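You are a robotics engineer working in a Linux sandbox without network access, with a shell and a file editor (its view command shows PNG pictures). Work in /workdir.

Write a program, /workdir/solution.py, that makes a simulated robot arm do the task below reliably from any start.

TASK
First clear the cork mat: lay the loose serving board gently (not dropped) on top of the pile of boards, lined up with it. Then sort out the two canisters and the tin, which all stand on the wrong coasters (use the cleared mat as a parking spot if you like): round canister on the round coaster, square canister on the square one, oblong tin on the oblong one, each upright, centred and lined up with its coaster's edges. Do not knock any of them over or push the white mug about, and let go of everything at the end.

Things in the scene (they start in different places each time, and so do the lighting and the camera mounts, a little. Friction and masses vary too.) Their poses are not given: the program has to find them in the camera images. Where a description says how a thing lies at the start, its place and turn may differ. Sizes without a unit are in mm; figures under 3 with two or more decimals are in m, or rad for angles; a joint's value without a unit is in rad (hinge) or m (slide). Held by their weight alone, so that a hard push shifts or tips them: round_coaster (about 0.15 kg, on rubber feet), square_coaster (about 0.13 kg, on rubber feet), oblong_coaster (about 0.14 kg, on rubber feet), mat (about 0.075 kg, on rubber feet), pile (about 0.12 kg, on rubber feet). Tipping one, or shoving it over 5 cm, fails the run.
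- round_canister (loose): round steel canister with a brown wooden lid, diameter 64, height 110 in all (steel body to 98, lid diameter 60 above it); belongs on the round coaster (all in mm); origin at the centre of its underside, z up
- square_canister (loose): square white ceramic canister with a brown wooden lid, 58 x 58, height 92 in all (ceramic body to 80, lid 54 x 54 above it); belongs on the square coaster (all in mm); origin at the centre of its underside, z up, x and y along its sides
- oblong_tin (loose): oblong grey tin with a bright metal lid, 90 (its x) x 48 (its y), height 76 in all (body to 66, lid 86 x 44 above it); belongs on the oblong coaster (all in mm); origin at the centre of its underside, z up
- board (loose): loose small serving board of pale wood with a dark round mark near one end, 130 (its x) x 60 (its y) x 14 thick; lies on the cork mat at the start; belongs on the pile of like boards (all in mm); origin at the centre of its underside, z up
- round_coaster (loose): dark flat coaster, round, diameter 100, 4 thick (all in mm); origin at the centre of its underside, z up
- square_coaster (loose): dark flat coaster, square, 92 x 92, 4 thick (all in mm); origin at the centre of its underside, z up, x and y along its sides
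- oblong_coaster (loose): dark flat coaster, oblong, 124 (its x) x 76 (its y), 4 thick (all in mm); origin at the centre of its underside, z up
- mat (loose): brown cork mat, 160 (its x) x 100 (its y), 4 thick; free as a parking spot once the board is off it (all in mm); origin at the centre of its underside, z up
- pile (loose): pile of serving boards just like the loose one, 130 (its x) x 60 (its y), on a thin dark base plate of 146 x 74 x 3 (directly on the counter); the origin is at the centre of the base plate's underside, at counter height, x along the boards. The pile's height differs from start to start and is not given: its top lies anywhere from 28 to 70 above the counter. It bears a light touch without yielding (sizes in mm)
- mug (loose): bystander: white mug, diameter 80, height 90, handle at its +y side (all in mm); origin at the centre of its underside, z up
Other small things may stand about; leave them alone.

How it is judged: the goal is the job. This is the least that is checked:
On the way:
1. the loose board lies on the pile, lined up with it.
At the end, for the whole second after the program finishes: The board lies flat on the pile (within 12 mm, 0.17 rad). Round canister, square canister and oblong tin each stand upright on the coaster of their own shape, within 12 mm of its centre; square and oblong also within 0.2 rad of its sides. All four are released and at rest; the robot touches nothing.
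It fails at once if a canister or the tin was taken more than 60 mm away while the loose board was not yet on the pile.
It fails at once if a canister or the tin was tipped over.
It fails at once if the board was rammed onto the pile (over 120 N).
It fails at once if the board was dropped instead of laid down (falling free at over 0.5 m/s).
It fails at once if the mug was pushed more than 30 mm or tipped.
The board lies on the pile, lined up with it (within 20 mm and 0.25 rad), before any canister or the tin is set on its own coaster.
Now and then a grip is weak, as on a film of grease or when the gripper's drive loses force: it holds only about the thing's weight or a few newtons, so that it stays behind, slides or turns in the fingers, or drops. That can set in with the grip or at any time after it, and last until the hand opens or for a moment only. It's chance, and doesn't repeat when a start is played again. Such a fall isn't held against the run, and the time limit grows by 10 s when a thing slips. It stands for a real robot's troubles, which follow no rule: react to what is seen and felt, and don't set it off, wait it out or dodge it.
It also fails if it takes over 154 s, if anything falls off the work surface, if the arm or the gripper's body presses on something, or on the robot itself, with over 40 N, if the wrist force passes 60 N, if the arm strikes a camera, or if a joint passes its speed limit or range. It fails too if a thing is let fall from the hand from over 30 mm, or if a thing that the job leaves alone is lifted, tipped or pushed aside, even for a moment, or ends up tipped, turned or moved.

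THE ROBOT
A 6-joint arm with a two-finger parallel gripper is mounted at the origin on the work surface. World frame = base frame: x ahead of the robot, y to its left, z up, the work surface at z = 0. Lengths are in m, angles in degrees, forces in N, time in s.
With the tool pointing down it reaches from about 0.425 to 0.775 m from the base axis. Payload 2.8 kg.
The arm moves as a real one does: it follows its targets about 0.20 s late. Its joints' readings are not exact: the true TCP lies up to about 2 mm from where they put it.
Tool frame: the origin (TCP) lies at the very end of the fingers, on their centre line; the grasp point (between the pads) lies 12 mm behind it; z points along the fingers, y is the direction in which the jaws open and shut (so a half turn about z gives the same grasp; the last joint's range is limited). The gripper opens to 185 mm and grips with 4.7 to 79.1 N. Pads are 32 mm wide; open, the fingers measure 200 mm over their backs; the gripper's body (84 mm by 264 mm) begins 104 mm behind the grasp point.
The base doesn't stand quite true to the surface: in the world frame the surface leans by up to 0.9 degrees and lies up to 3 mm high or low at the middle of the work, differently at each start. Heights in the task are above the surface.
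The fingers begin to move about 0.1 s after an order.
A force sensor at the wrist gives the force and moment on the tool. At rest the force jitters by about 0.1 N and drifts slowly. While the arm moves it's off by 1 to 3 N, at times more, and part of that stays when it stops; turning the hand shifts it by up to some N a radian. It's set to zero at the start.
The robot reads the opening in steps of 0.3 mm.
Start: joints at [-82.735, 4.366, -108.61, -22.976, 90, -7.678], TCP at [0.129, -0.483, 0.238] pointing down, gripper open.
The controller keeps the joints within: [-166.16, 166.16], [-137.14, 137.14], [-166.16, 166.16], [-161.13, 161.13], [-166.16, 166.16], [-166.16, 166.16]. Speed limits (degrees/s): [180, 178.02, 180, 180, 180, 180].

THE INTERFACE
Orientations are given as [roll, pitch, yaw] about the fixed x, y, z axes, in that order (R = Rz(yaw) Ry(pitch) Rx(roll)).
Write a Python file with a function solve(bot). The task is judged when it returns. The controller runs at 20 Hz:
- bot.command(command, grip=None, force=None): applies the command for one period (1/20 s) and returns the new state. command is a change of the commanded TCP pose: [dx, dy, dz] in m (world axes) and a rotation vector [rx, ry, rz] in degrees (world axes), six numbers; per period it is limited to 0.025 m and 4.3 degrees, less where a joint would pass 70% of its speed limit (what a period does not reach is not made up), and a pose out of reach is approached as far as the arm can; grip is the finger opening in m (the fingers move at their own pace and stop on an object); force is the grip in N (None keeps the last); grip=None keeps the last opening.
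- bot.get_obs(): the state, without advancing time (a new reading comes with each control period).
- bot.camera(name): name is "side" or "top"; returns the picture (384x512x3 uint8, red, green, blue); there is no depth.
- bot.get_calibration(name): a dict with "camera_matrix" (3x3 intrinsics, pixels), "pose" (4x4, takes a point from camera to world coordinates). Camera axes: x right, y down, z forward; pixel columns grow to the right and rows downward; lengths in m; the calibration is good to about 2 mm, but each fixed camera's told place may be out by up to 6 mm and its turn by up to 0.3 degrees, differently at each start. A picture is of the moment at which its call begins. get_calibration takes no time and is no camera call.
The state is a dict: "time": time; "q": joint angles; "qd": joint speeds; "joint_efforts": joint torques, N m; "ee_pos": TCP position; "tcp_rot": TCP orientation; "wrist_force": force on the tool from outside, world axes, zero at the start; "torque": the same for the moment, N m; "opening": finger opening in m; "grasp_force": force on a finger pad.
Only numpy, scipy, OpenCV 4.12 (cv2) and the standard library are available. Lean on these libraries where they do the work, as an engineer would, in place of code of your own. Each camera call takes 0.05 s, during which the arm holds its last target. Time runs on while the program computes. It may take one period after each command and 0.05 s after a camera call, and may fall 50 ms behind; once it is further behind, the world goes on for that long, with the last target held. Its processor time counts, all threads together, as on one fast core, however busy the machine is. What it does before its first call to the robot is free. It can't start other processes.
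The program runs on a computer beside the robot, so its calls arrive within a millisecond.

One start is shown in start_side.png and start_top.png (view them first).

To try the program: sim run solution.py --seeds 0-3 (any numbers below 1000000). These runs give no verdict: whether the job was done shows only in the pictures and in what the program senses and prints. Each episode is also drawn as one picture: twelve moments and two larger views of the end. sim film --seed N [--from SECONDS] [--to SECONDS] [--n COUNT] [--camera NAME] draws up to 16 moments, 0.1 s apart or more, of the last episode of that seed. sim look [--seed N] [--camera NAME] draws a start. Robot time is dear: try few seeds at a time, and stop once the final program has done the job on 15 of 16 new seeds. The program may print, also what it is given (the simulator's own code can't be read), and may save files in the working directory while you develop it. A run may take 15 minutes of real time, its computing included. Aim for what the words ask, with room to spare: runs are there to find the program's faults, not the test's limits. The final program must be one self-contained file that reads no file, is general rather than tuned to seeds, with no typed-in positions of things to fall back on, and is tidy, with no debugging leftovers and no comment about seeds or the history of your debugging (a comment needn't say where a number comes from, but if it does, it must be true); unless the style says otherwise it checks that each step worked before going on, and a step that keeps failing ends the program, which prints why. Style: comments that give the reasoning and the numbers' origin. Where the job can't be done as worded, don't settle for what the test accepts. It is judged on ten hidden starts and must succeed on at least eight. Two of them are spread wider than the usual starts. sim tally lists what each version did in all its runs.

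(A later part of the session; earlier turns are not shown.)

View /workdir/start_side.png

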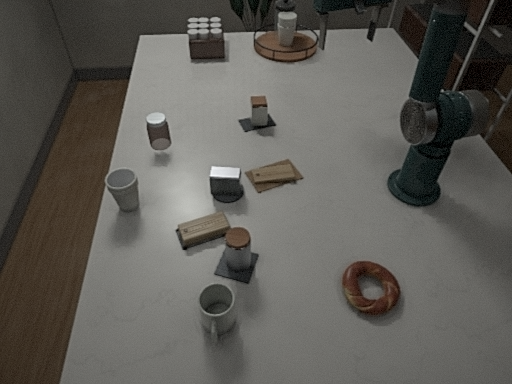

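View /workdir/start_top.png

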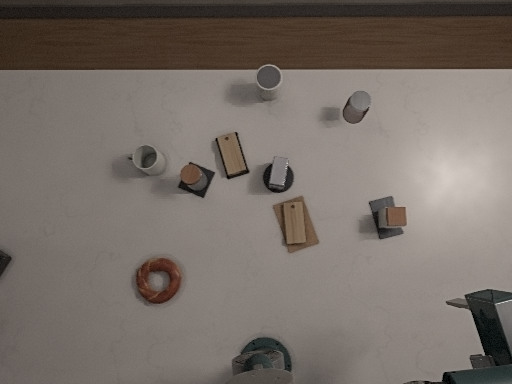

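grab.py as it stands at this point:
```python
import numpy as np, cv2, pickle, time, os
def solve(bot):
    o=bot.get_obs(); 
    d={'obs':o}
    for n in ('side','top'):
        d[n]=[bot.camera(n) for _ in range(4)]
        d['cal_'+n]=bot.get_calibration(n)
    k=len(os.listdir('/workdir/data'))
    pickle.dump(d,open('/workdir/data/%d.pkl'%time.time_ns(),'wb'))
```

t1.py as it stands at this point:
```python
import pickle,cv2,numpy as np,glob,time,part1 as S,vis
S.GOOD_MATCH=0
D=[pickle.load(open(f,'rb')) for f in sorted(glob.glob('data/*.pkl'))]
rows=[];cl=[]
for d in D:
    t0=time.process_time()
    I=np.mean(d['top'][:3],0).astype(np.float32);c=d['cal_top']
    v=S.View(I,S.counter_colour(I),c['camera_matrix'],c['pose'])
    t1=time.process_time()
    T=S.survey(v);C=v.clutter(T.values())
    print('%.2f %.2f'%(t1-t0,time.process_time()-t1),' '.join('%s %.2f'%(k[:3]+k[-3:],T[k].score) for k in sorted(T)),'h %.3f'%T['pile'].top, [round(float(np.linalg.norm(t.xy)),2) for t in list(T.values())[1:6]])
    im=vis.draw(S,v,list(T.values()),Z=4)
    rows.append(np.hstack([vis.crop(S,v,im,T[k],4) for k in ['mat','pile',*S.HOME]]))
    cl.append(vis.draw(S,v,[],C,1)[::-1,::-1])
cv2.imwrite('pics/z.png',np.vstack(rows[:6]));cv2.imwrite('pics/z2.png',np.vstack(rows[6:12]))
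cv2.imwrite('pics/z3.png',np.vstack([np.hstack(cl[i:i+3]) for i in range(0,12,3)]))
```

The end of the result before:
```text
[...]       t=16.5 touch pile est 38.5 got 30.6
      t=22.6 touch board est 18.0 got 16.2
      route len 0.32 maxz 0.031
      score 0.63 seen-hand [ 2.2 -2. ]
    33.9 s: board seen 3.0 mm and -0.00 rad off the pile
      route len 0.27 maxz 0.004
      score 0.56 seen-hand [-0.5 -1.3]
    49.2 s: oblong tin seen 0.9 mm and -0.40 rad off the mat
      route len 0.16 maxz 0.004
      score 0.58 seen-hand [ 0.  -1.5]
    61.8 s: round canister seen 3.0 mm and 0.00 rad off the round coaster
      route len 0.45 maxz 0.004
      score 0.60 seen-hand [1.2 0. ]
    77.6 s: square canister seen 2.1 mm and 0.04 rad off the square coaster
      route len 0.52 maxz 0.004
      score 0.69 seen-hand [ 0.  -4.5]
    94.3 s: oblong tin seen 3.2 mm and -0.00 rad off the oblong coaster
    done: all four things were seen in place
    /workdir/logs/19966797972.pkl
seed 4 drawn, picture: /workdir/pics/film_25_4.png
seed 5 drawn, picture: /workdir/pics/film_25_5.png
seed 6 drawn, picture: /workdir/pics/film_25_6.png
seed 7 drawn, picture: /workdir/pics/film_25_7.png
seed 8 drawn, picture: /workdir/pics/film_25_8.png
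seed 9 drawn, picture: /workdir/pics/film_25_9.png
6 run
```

```bash
cd /workdir; sim run grab.py --seeds 100-139 | tail -1
cat > t1.py <<'E'
import pickle,cv2,numpy as np,glob,time,solution as S,vis
D=[pickle.load(open(f,'rb')) for f in sorted(glob.glob('data/*.pkl'))][12:]
rows=[];cl=[]
for i,d in enumerate(D):
    I=np.mean(d['top'][:3],0).astype(np.float32);c=d['cal_top']
    v=S.View(I,S.counter_colour(I),c['camera_matrix'],c['pose'])
    try: T=S.survey(v)
    except S.Failure as e: print(i,e);cv2.imwrite(f'pics/fail{i}.png',I[...,::-1].astype(np.uint8));continue
    C=v.clutter(T.values())
    on=[min(S.HOME.values(),key=lambda c:np.linalg.norm(T[c].xy-T[k].xy)) for k in S.HOME]
    print(i,' '.join('%.2f'%T[k].score for k in sorted(T)),''.join(o[0] for o in on),[round(np.linalg.norm(T[c].xy-T[k].xy)*1e3) for k,c in zip(S.HOME,on)],'r %.2f %.2f'%(min(np.linalg.norm(t.xy) for t in T.values()),max(np.linalg.norm(t.xy) for t in T.values())),'az %.0f'%max(abs(np.degrees(np.arctan2(*t.xy[::-1]))) for t in T.values()),'yaw %.0f %.0f'%tuple(np.degrees(S.wrap(T[k].yaw,2*np.pi)) for k in('board','pile')))
    im=vis.draw(S,v,list(T.values()),Z=3)
    rows.append(cv2.resize(np.hstack([vis.crop(S,v,im,T[k],3,36) for k in ['mat','pile',*S.HOME]]),None,fx=.75,fy=.75,interpolation=cv2.INTER_AREA))
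    cl.append(vis.draw(S,v,[],C,1)[::-1,::-1][:,100:520])
rows+=[rows[0]*0]*(40-len(rows));cl+=[cl[0]*0]*(40-len(cl))
for k,n in((0,'z'),(20,'z2')): cv2.imwrite(f'pics/{n}.png',np.hstack([np.vstack(rows[k:k+10]),np.vstack(rows[k+10:k+20])]))
cv2.imwrite('pics/z3.png',cv2.resize(np.vstack([np.hstack(cl[i:i+5]) for i in range(0,40,5)]),None,fx=.7,fy=.7,interpolation=cv2.INTER_AREA))
E
python3 t1.py
```

View /workdir/pics/film_25_6.png

View /workdir/pics/z.png

View /workdir/pics/z3.png

```text
40 run
0 0.70 0.72 0.76 0.61 0.58 0.49 0.78 0.57 0.74 sor [1, 6, 5] r 0.50 0.66 az 46 yaw 7 -9
1 0.68 0.65 0.80 0.53 0.60 0.55 0.75 0.62 0.76 sor [9, 3, 6] r 0.44 0.69 az 46 yaw -4 9
2 0.63 0.59 0.58 0.63 0.53 0.49 0.59 0.48 0.66 sor [4, 3, 3] r 0.46 0.68 az 31 yaw -1 -1
3 0.66 0.63 0.63 0.63 0.65 0.57 0.75 0.52 0.79 sor [7, 7, 8] r 0.46 0.68 az 31 yaw 31 13
4 0.66 0.63 0.80 0.68 0.64 0.54 0.77 0.62 0.77 sor [4, 5, 6] r 0.55 0.69 az 36 yaw -33 11
5 0.70 0.71 0.46 0.62 0.67 0.59 0.74 0.59 0.80 sor [3, 4, 2] r 0.44 0.63 az 36 yaw -23 4
6 0.76 0.68 0.77 0.67 0.63 0.56 0.76 0.56 0.80 sor [3, 7, 7] r 0.45 0.66 az 32 yaw 14 24
7 0.72 0.69 0.75 0.71 0.66 0.57 0.71 0.55 0.78 sor [5, 4, 3] r 0.48 0.71 az 43 yaw -8 15
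8 0.68 0.69 0.72 0.69 0.58 0.58 0.76 0.56 0.79 sor [5, 6, 7] r 0.53 0.71 az 34 yaw -17 15
9 0.67 0.67 0.79 0.61 0.62 0.47 0.79 0.58 0.52 sor [4, 5, 2] r 0.44 0.66 az 38 yaw 24 -6
10 0.69 0.69 0.73 0.63 0.66 0.58 0.75 0.59 0.76 sor [5, 4, 10] r 0.42 0.72 az 41 yaw 25 -24
11 0.68 0.65 0.80 0.66 0.61 0.54 0.75 0.55 0.78 sor [6, 3, 8] r 0.45 0.65 az 44 yaw 7 9
12 0.70 0.73 0.80 0.68 0.68 0.56 0.77 0.61 0.80 sor [0, 3, 5] r 0.44 0.66 az 31 yaw -5 15
13 0.74 0.74 0.74 0.61 0.67 0.54 0.81 0.58 0.81 sor [6, 8, 1] r 0.43 0.69 az 34 yaw 4 -4
14 0.61 0.67 0.74 0.74 0.63 0.49 0.80 0.59 0.66 sor [6, 3, 6] r 0.48 0.66 az 44 yaw -12 9
15 0.67 0.68 0.77 0.64 0.60 0.54 0.69 0.61 0.77 sor [5, 3, 6] r 0.46 0.68 az 33 yaw 18 23
16 the square canister was not found (best match 0.07)
17 0.70 0.70 0.77 0.63 0.62 0.57 0.68 0.59 0.74 sor [6, 6, 5] r 0.54 0.69 az 39 yaw 15 -23
18 0.58 0.72 0.80 0.65 0.61 0.56 0.78 0.63 0.75 sor [5, 3, 5] r 0.43 0.71 az 37 yaw 1 9
19 0.67 0.71 0.78 0.73 0.66 0.51 0.76 0.58 0.80 sor [8, 1, 6] r 0.46 0.69 az 37 yaw -27 26
20 0.73 0.65 0.51 0.61 0.52 0.60 0.77 0.53 0.77 sor [2, 9, 6] r 0.44 0.71 az 38 yaw -28 15
21 0.63 0.70 0.76 0.61 0.59 0.57 0.73 0.59 0.79 sor [3, 6, 10] r 0.49 0.68 az 32 yaw -15 2
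22 0.66 0.68 0.71 0.66 0.54 0.53 0.66 0.49 0.76 sor [3, 1, 8] r 0.45 0.66 az 34 yaw 11 -26
23 0.64 0.59 0.48 0.67 0.58 0.49 0.47 0.50 0.49 sor [5, 4, 3] r 0.43 0.66 az 32 yaw 18 -23
24 0.73 0.71 0.48 0.53 0.59 0.59 0.80 0.55 0.81 sor [1, 7, 6] r 0.44 0.64 az 36 yaw -38 -25
25 0.66 0.66 0.52 0.67 0.55 0.52 0.71 0.49 0.73 sor [4, 4, 4] r 0.42 0.71 az 28 yaw -34 15
26 0.63 0.68 0.77 0.56 0.62 0.54 0.75 0.57 0.77 sor [3, 5, 5] r 0.48 0.67 az 43 yaw 3 22
27 0.66 0.73 0.79 0.63 0.60 0.56 0.73 0.58 0.70 sor [5, 3, 6] r 0.47 0.70 az 41 yaw -8 11
28 0.71 0.68 0.78 0.70 0.61 0.53 0.77 0.56 0.64 sor [6, 6, 8] r 0.43 0.68 az 31 yaw -29 -26
29 0.66 0.69 0.72 0.65 0.62 0.58 0.72 0.61 0.78 sor [4, 4, 6] r 0.45 0.72 az 30 yaw -22 18
30 0.70 0.72 0.76 0.55 0.57 0.56 0.82 0.61 0.77 sor [5, 4, 3] r 0.50 0.68 az 41 yaw -27 -8
31 0.72 0.66 0.72 0.65 0.48 0.58 0.68 0.61 0.79 sor [7, 1, 5] r 0.46 0.68 az 32 yaw -5 11
32 0.73 0.69 0.77 0.67 0.59 0.50 0.79 0.62 0.64 sor [7, 3, 7] r 0.44 0.73 az 41 yaw -5 -28
33 0.70 0.62 0.78 0.67 0.59 0.58 0.79 0.60 0.64 sor [2, 7, 4] r 0.42 0.69 az 43 yaw -39 10
34 0.71 0.71 0.68 0.58 0.62 0.54 0.70 0.53 0.69 sor [6, 6, 5] r 0.46 0.68 az 31 yaw 8 9
35 0.64 0.65 0.77 0.69 0.63 0.56 0.78 0.53 0.65 sor [2, 7, 6] r 0.42 0.64 az 49 yaw 9 11
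36 0.65 0.60 0.69 0.69 0.57 0.56 0.54 0.59 0.48 sor [1, 2, 4] r 0.49 0.71 az 36 yaw 32 -15
37 0.69 0.72 0.76 0.61 0.62 0.55 0.79 0.59 0.75 sor [7, 3, 8] r 0.48 0.66 az 26 yaw -1 -1
38 0.67 0.75 0.73 0.55 0.70 0.61 0.80 0.59 0.77 sor [7, 2, 9] r 0.44 0.71 az 40 yaw -6 4
39 0.63 0.60 0.54 0.62 0.58 0.52 0.70 0.48 0.71 sor [8, 4, 6] r 0.46 0.67 az 37 yaw -1 18
```

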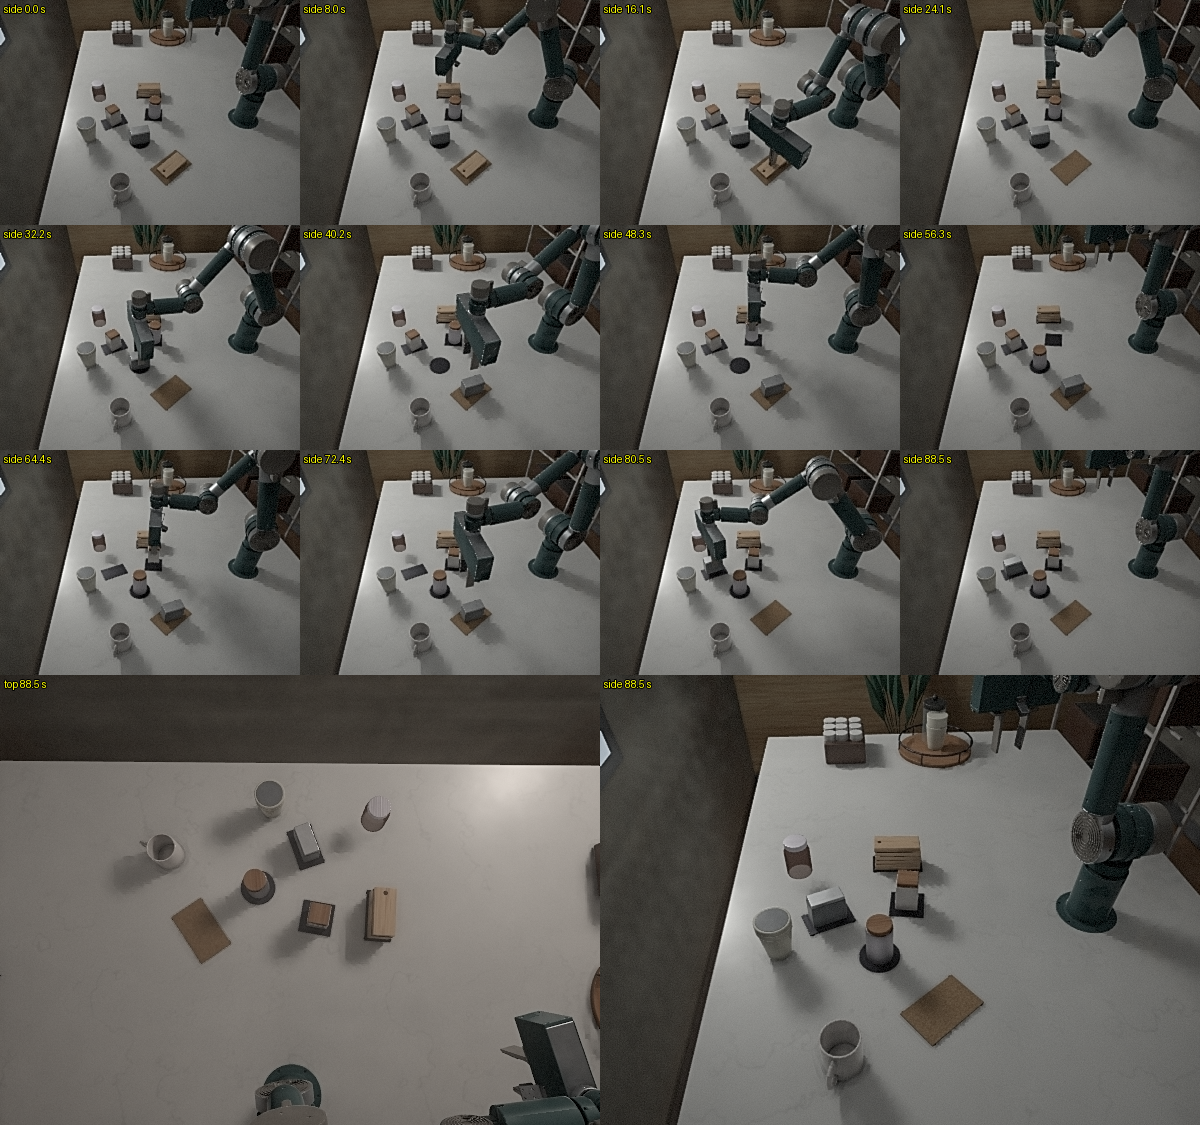

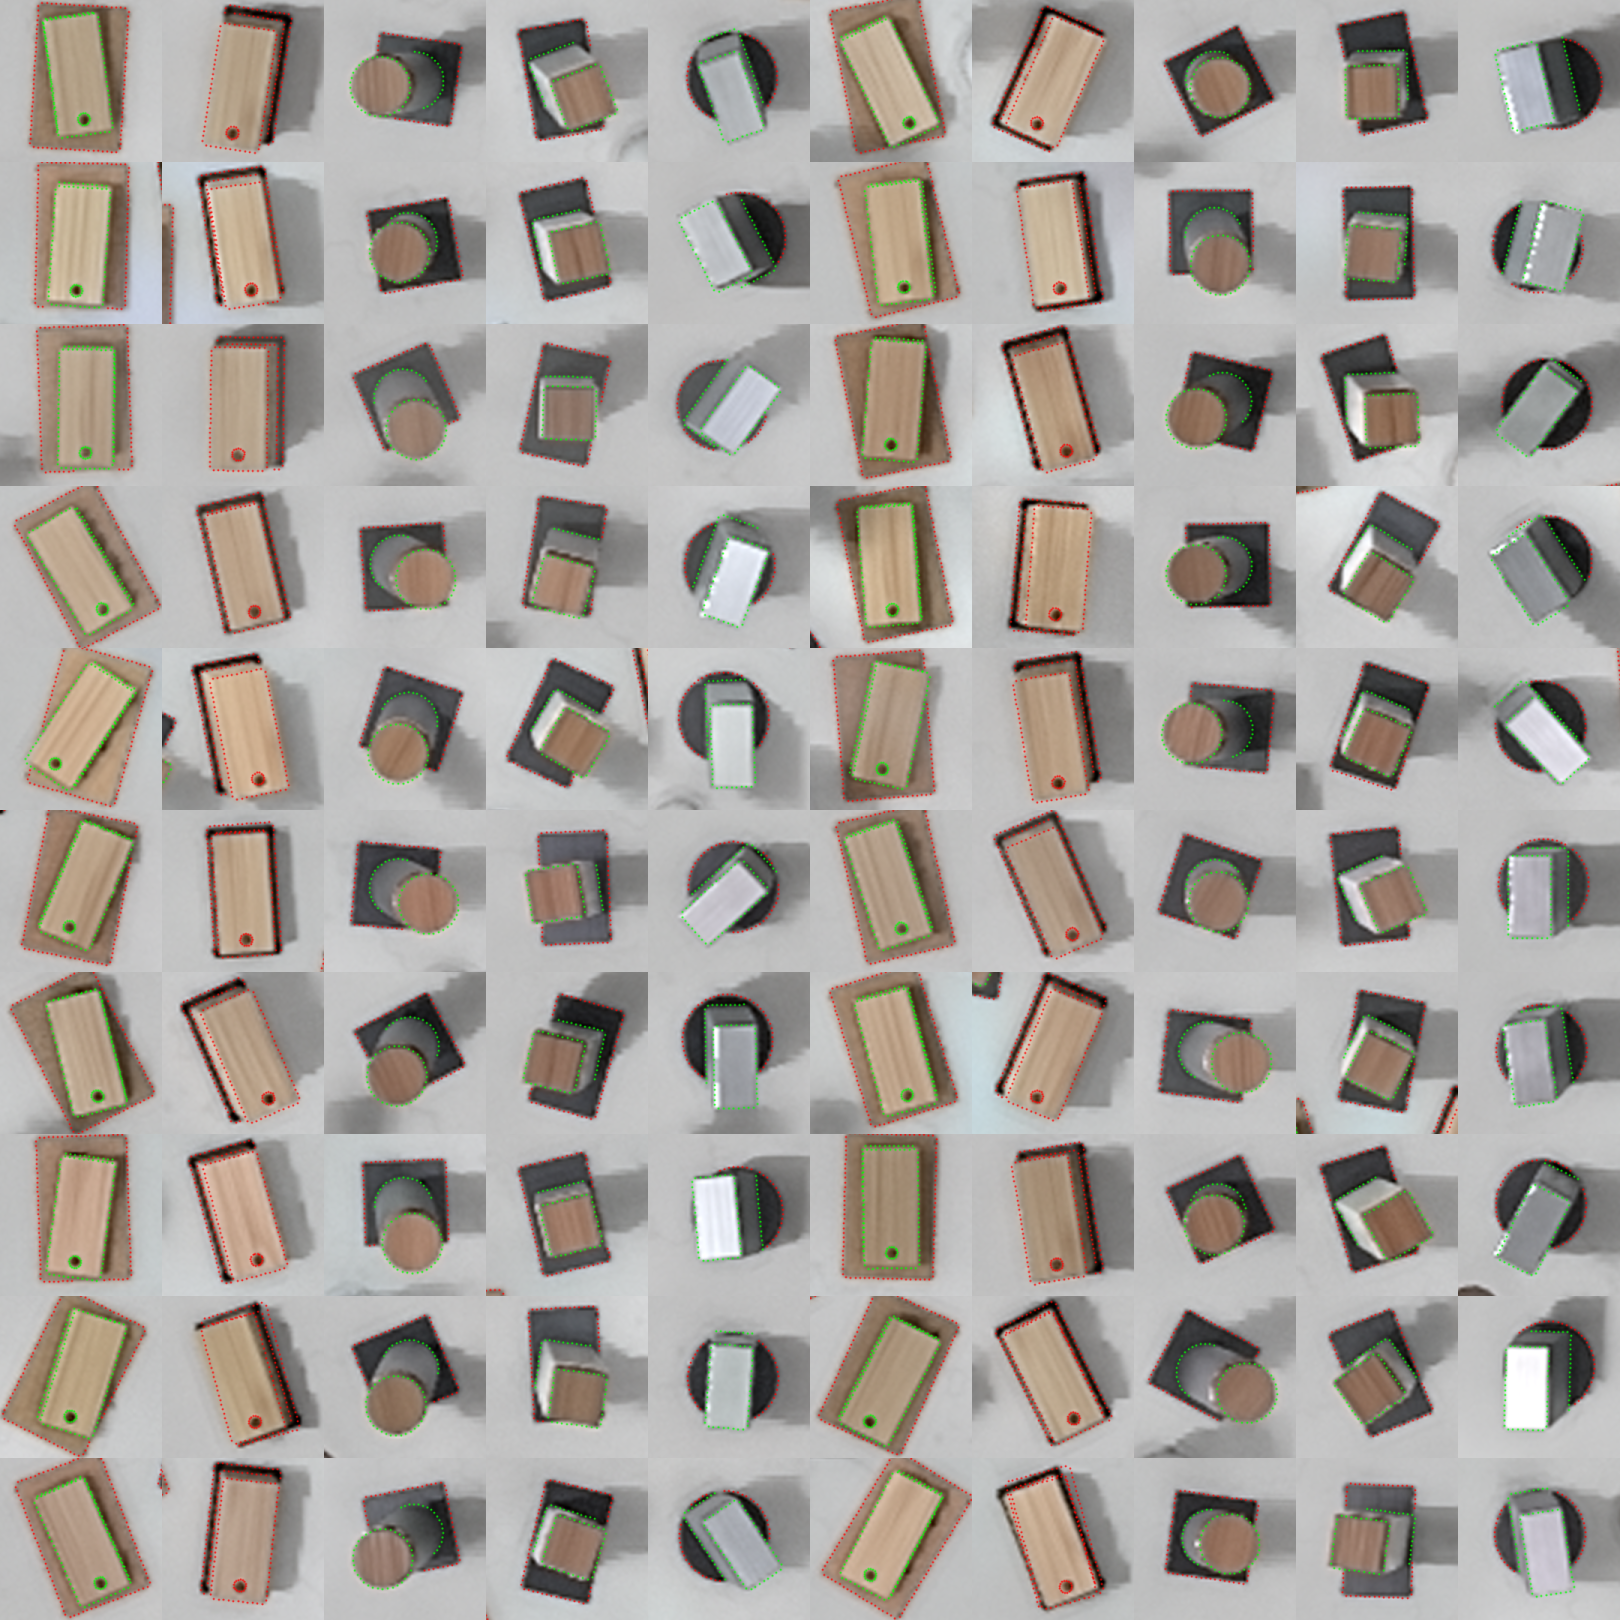

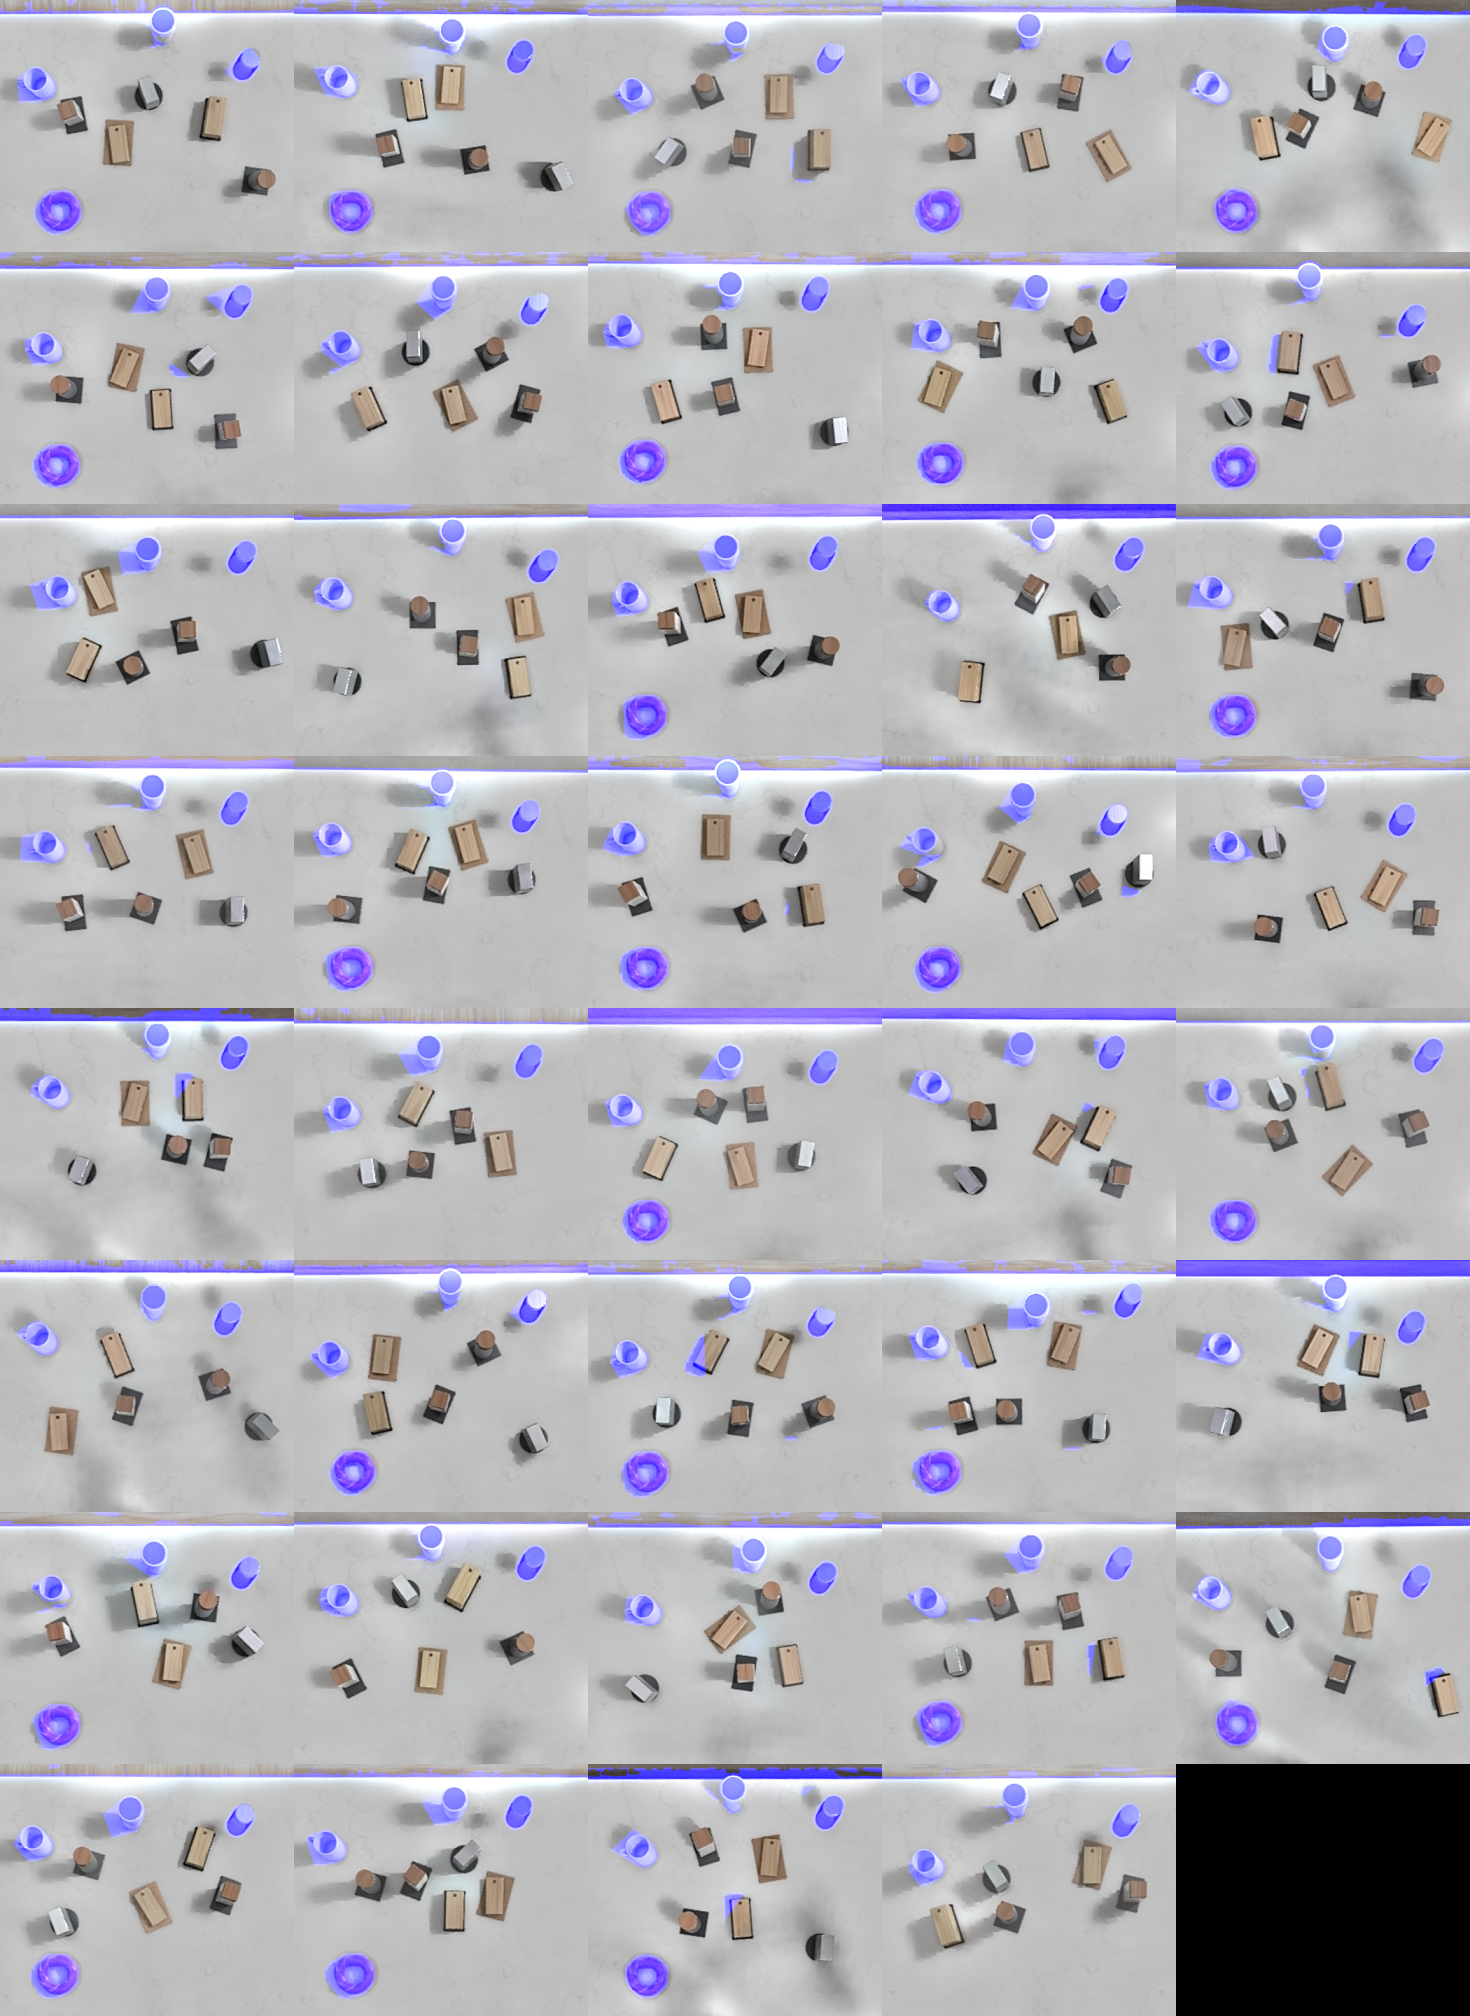

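```bash
cd /workdir; cat > t5.py <<'E'
import pickle,cv2,numpy as np,glob,solution as S,vis
D=[pickle.load(open(f,'rb')) for f in sorted(glob.glob('data/*.pkl'))][12:]
S.GOOD_MATCH0=S.GOOD_MATCH
o=[]
for i in (16,28,38,31,23,34):
    d=D[i];I=np.mean(d['top'][:3],0).astype(np.float32);c=d['cal_top']
    v=S.View(I,S.counter_colour(I),c['camera_matrix'],c['pose'])
    try:T=list(S.survey(v).values());print(i,[(t.name,t.xy.round(2),round(t.score,2)) for t in T if t.name=='pile'])
    except S.Failure:T=[]
    o.append(vis.draw(S,v,T,Z=2)[160:620,240:1040])
cv2.imwrite('pics/z.png',np.vstack([np.hstack(o[i:i+2]) for i in (0,2,4)]))
E
python3 t5.py
```

View /workdir/pics/z.png

View /workdir/pics/z2.png

```text
28 [('pile', array([0.67, 0.11]), np.float32(0.61))]
38 [('pile', array([0.44, 0.  ]), np.float32(0.7))]
31 [('pile', array([0.67, 0.03]), np.float32(0.48))]
23 [('pile', array([0.46, 0.29]), np.float32(0.58))]
34 [('pile', array([ 0.48, -0.27]), np.float32(0.62))]
```

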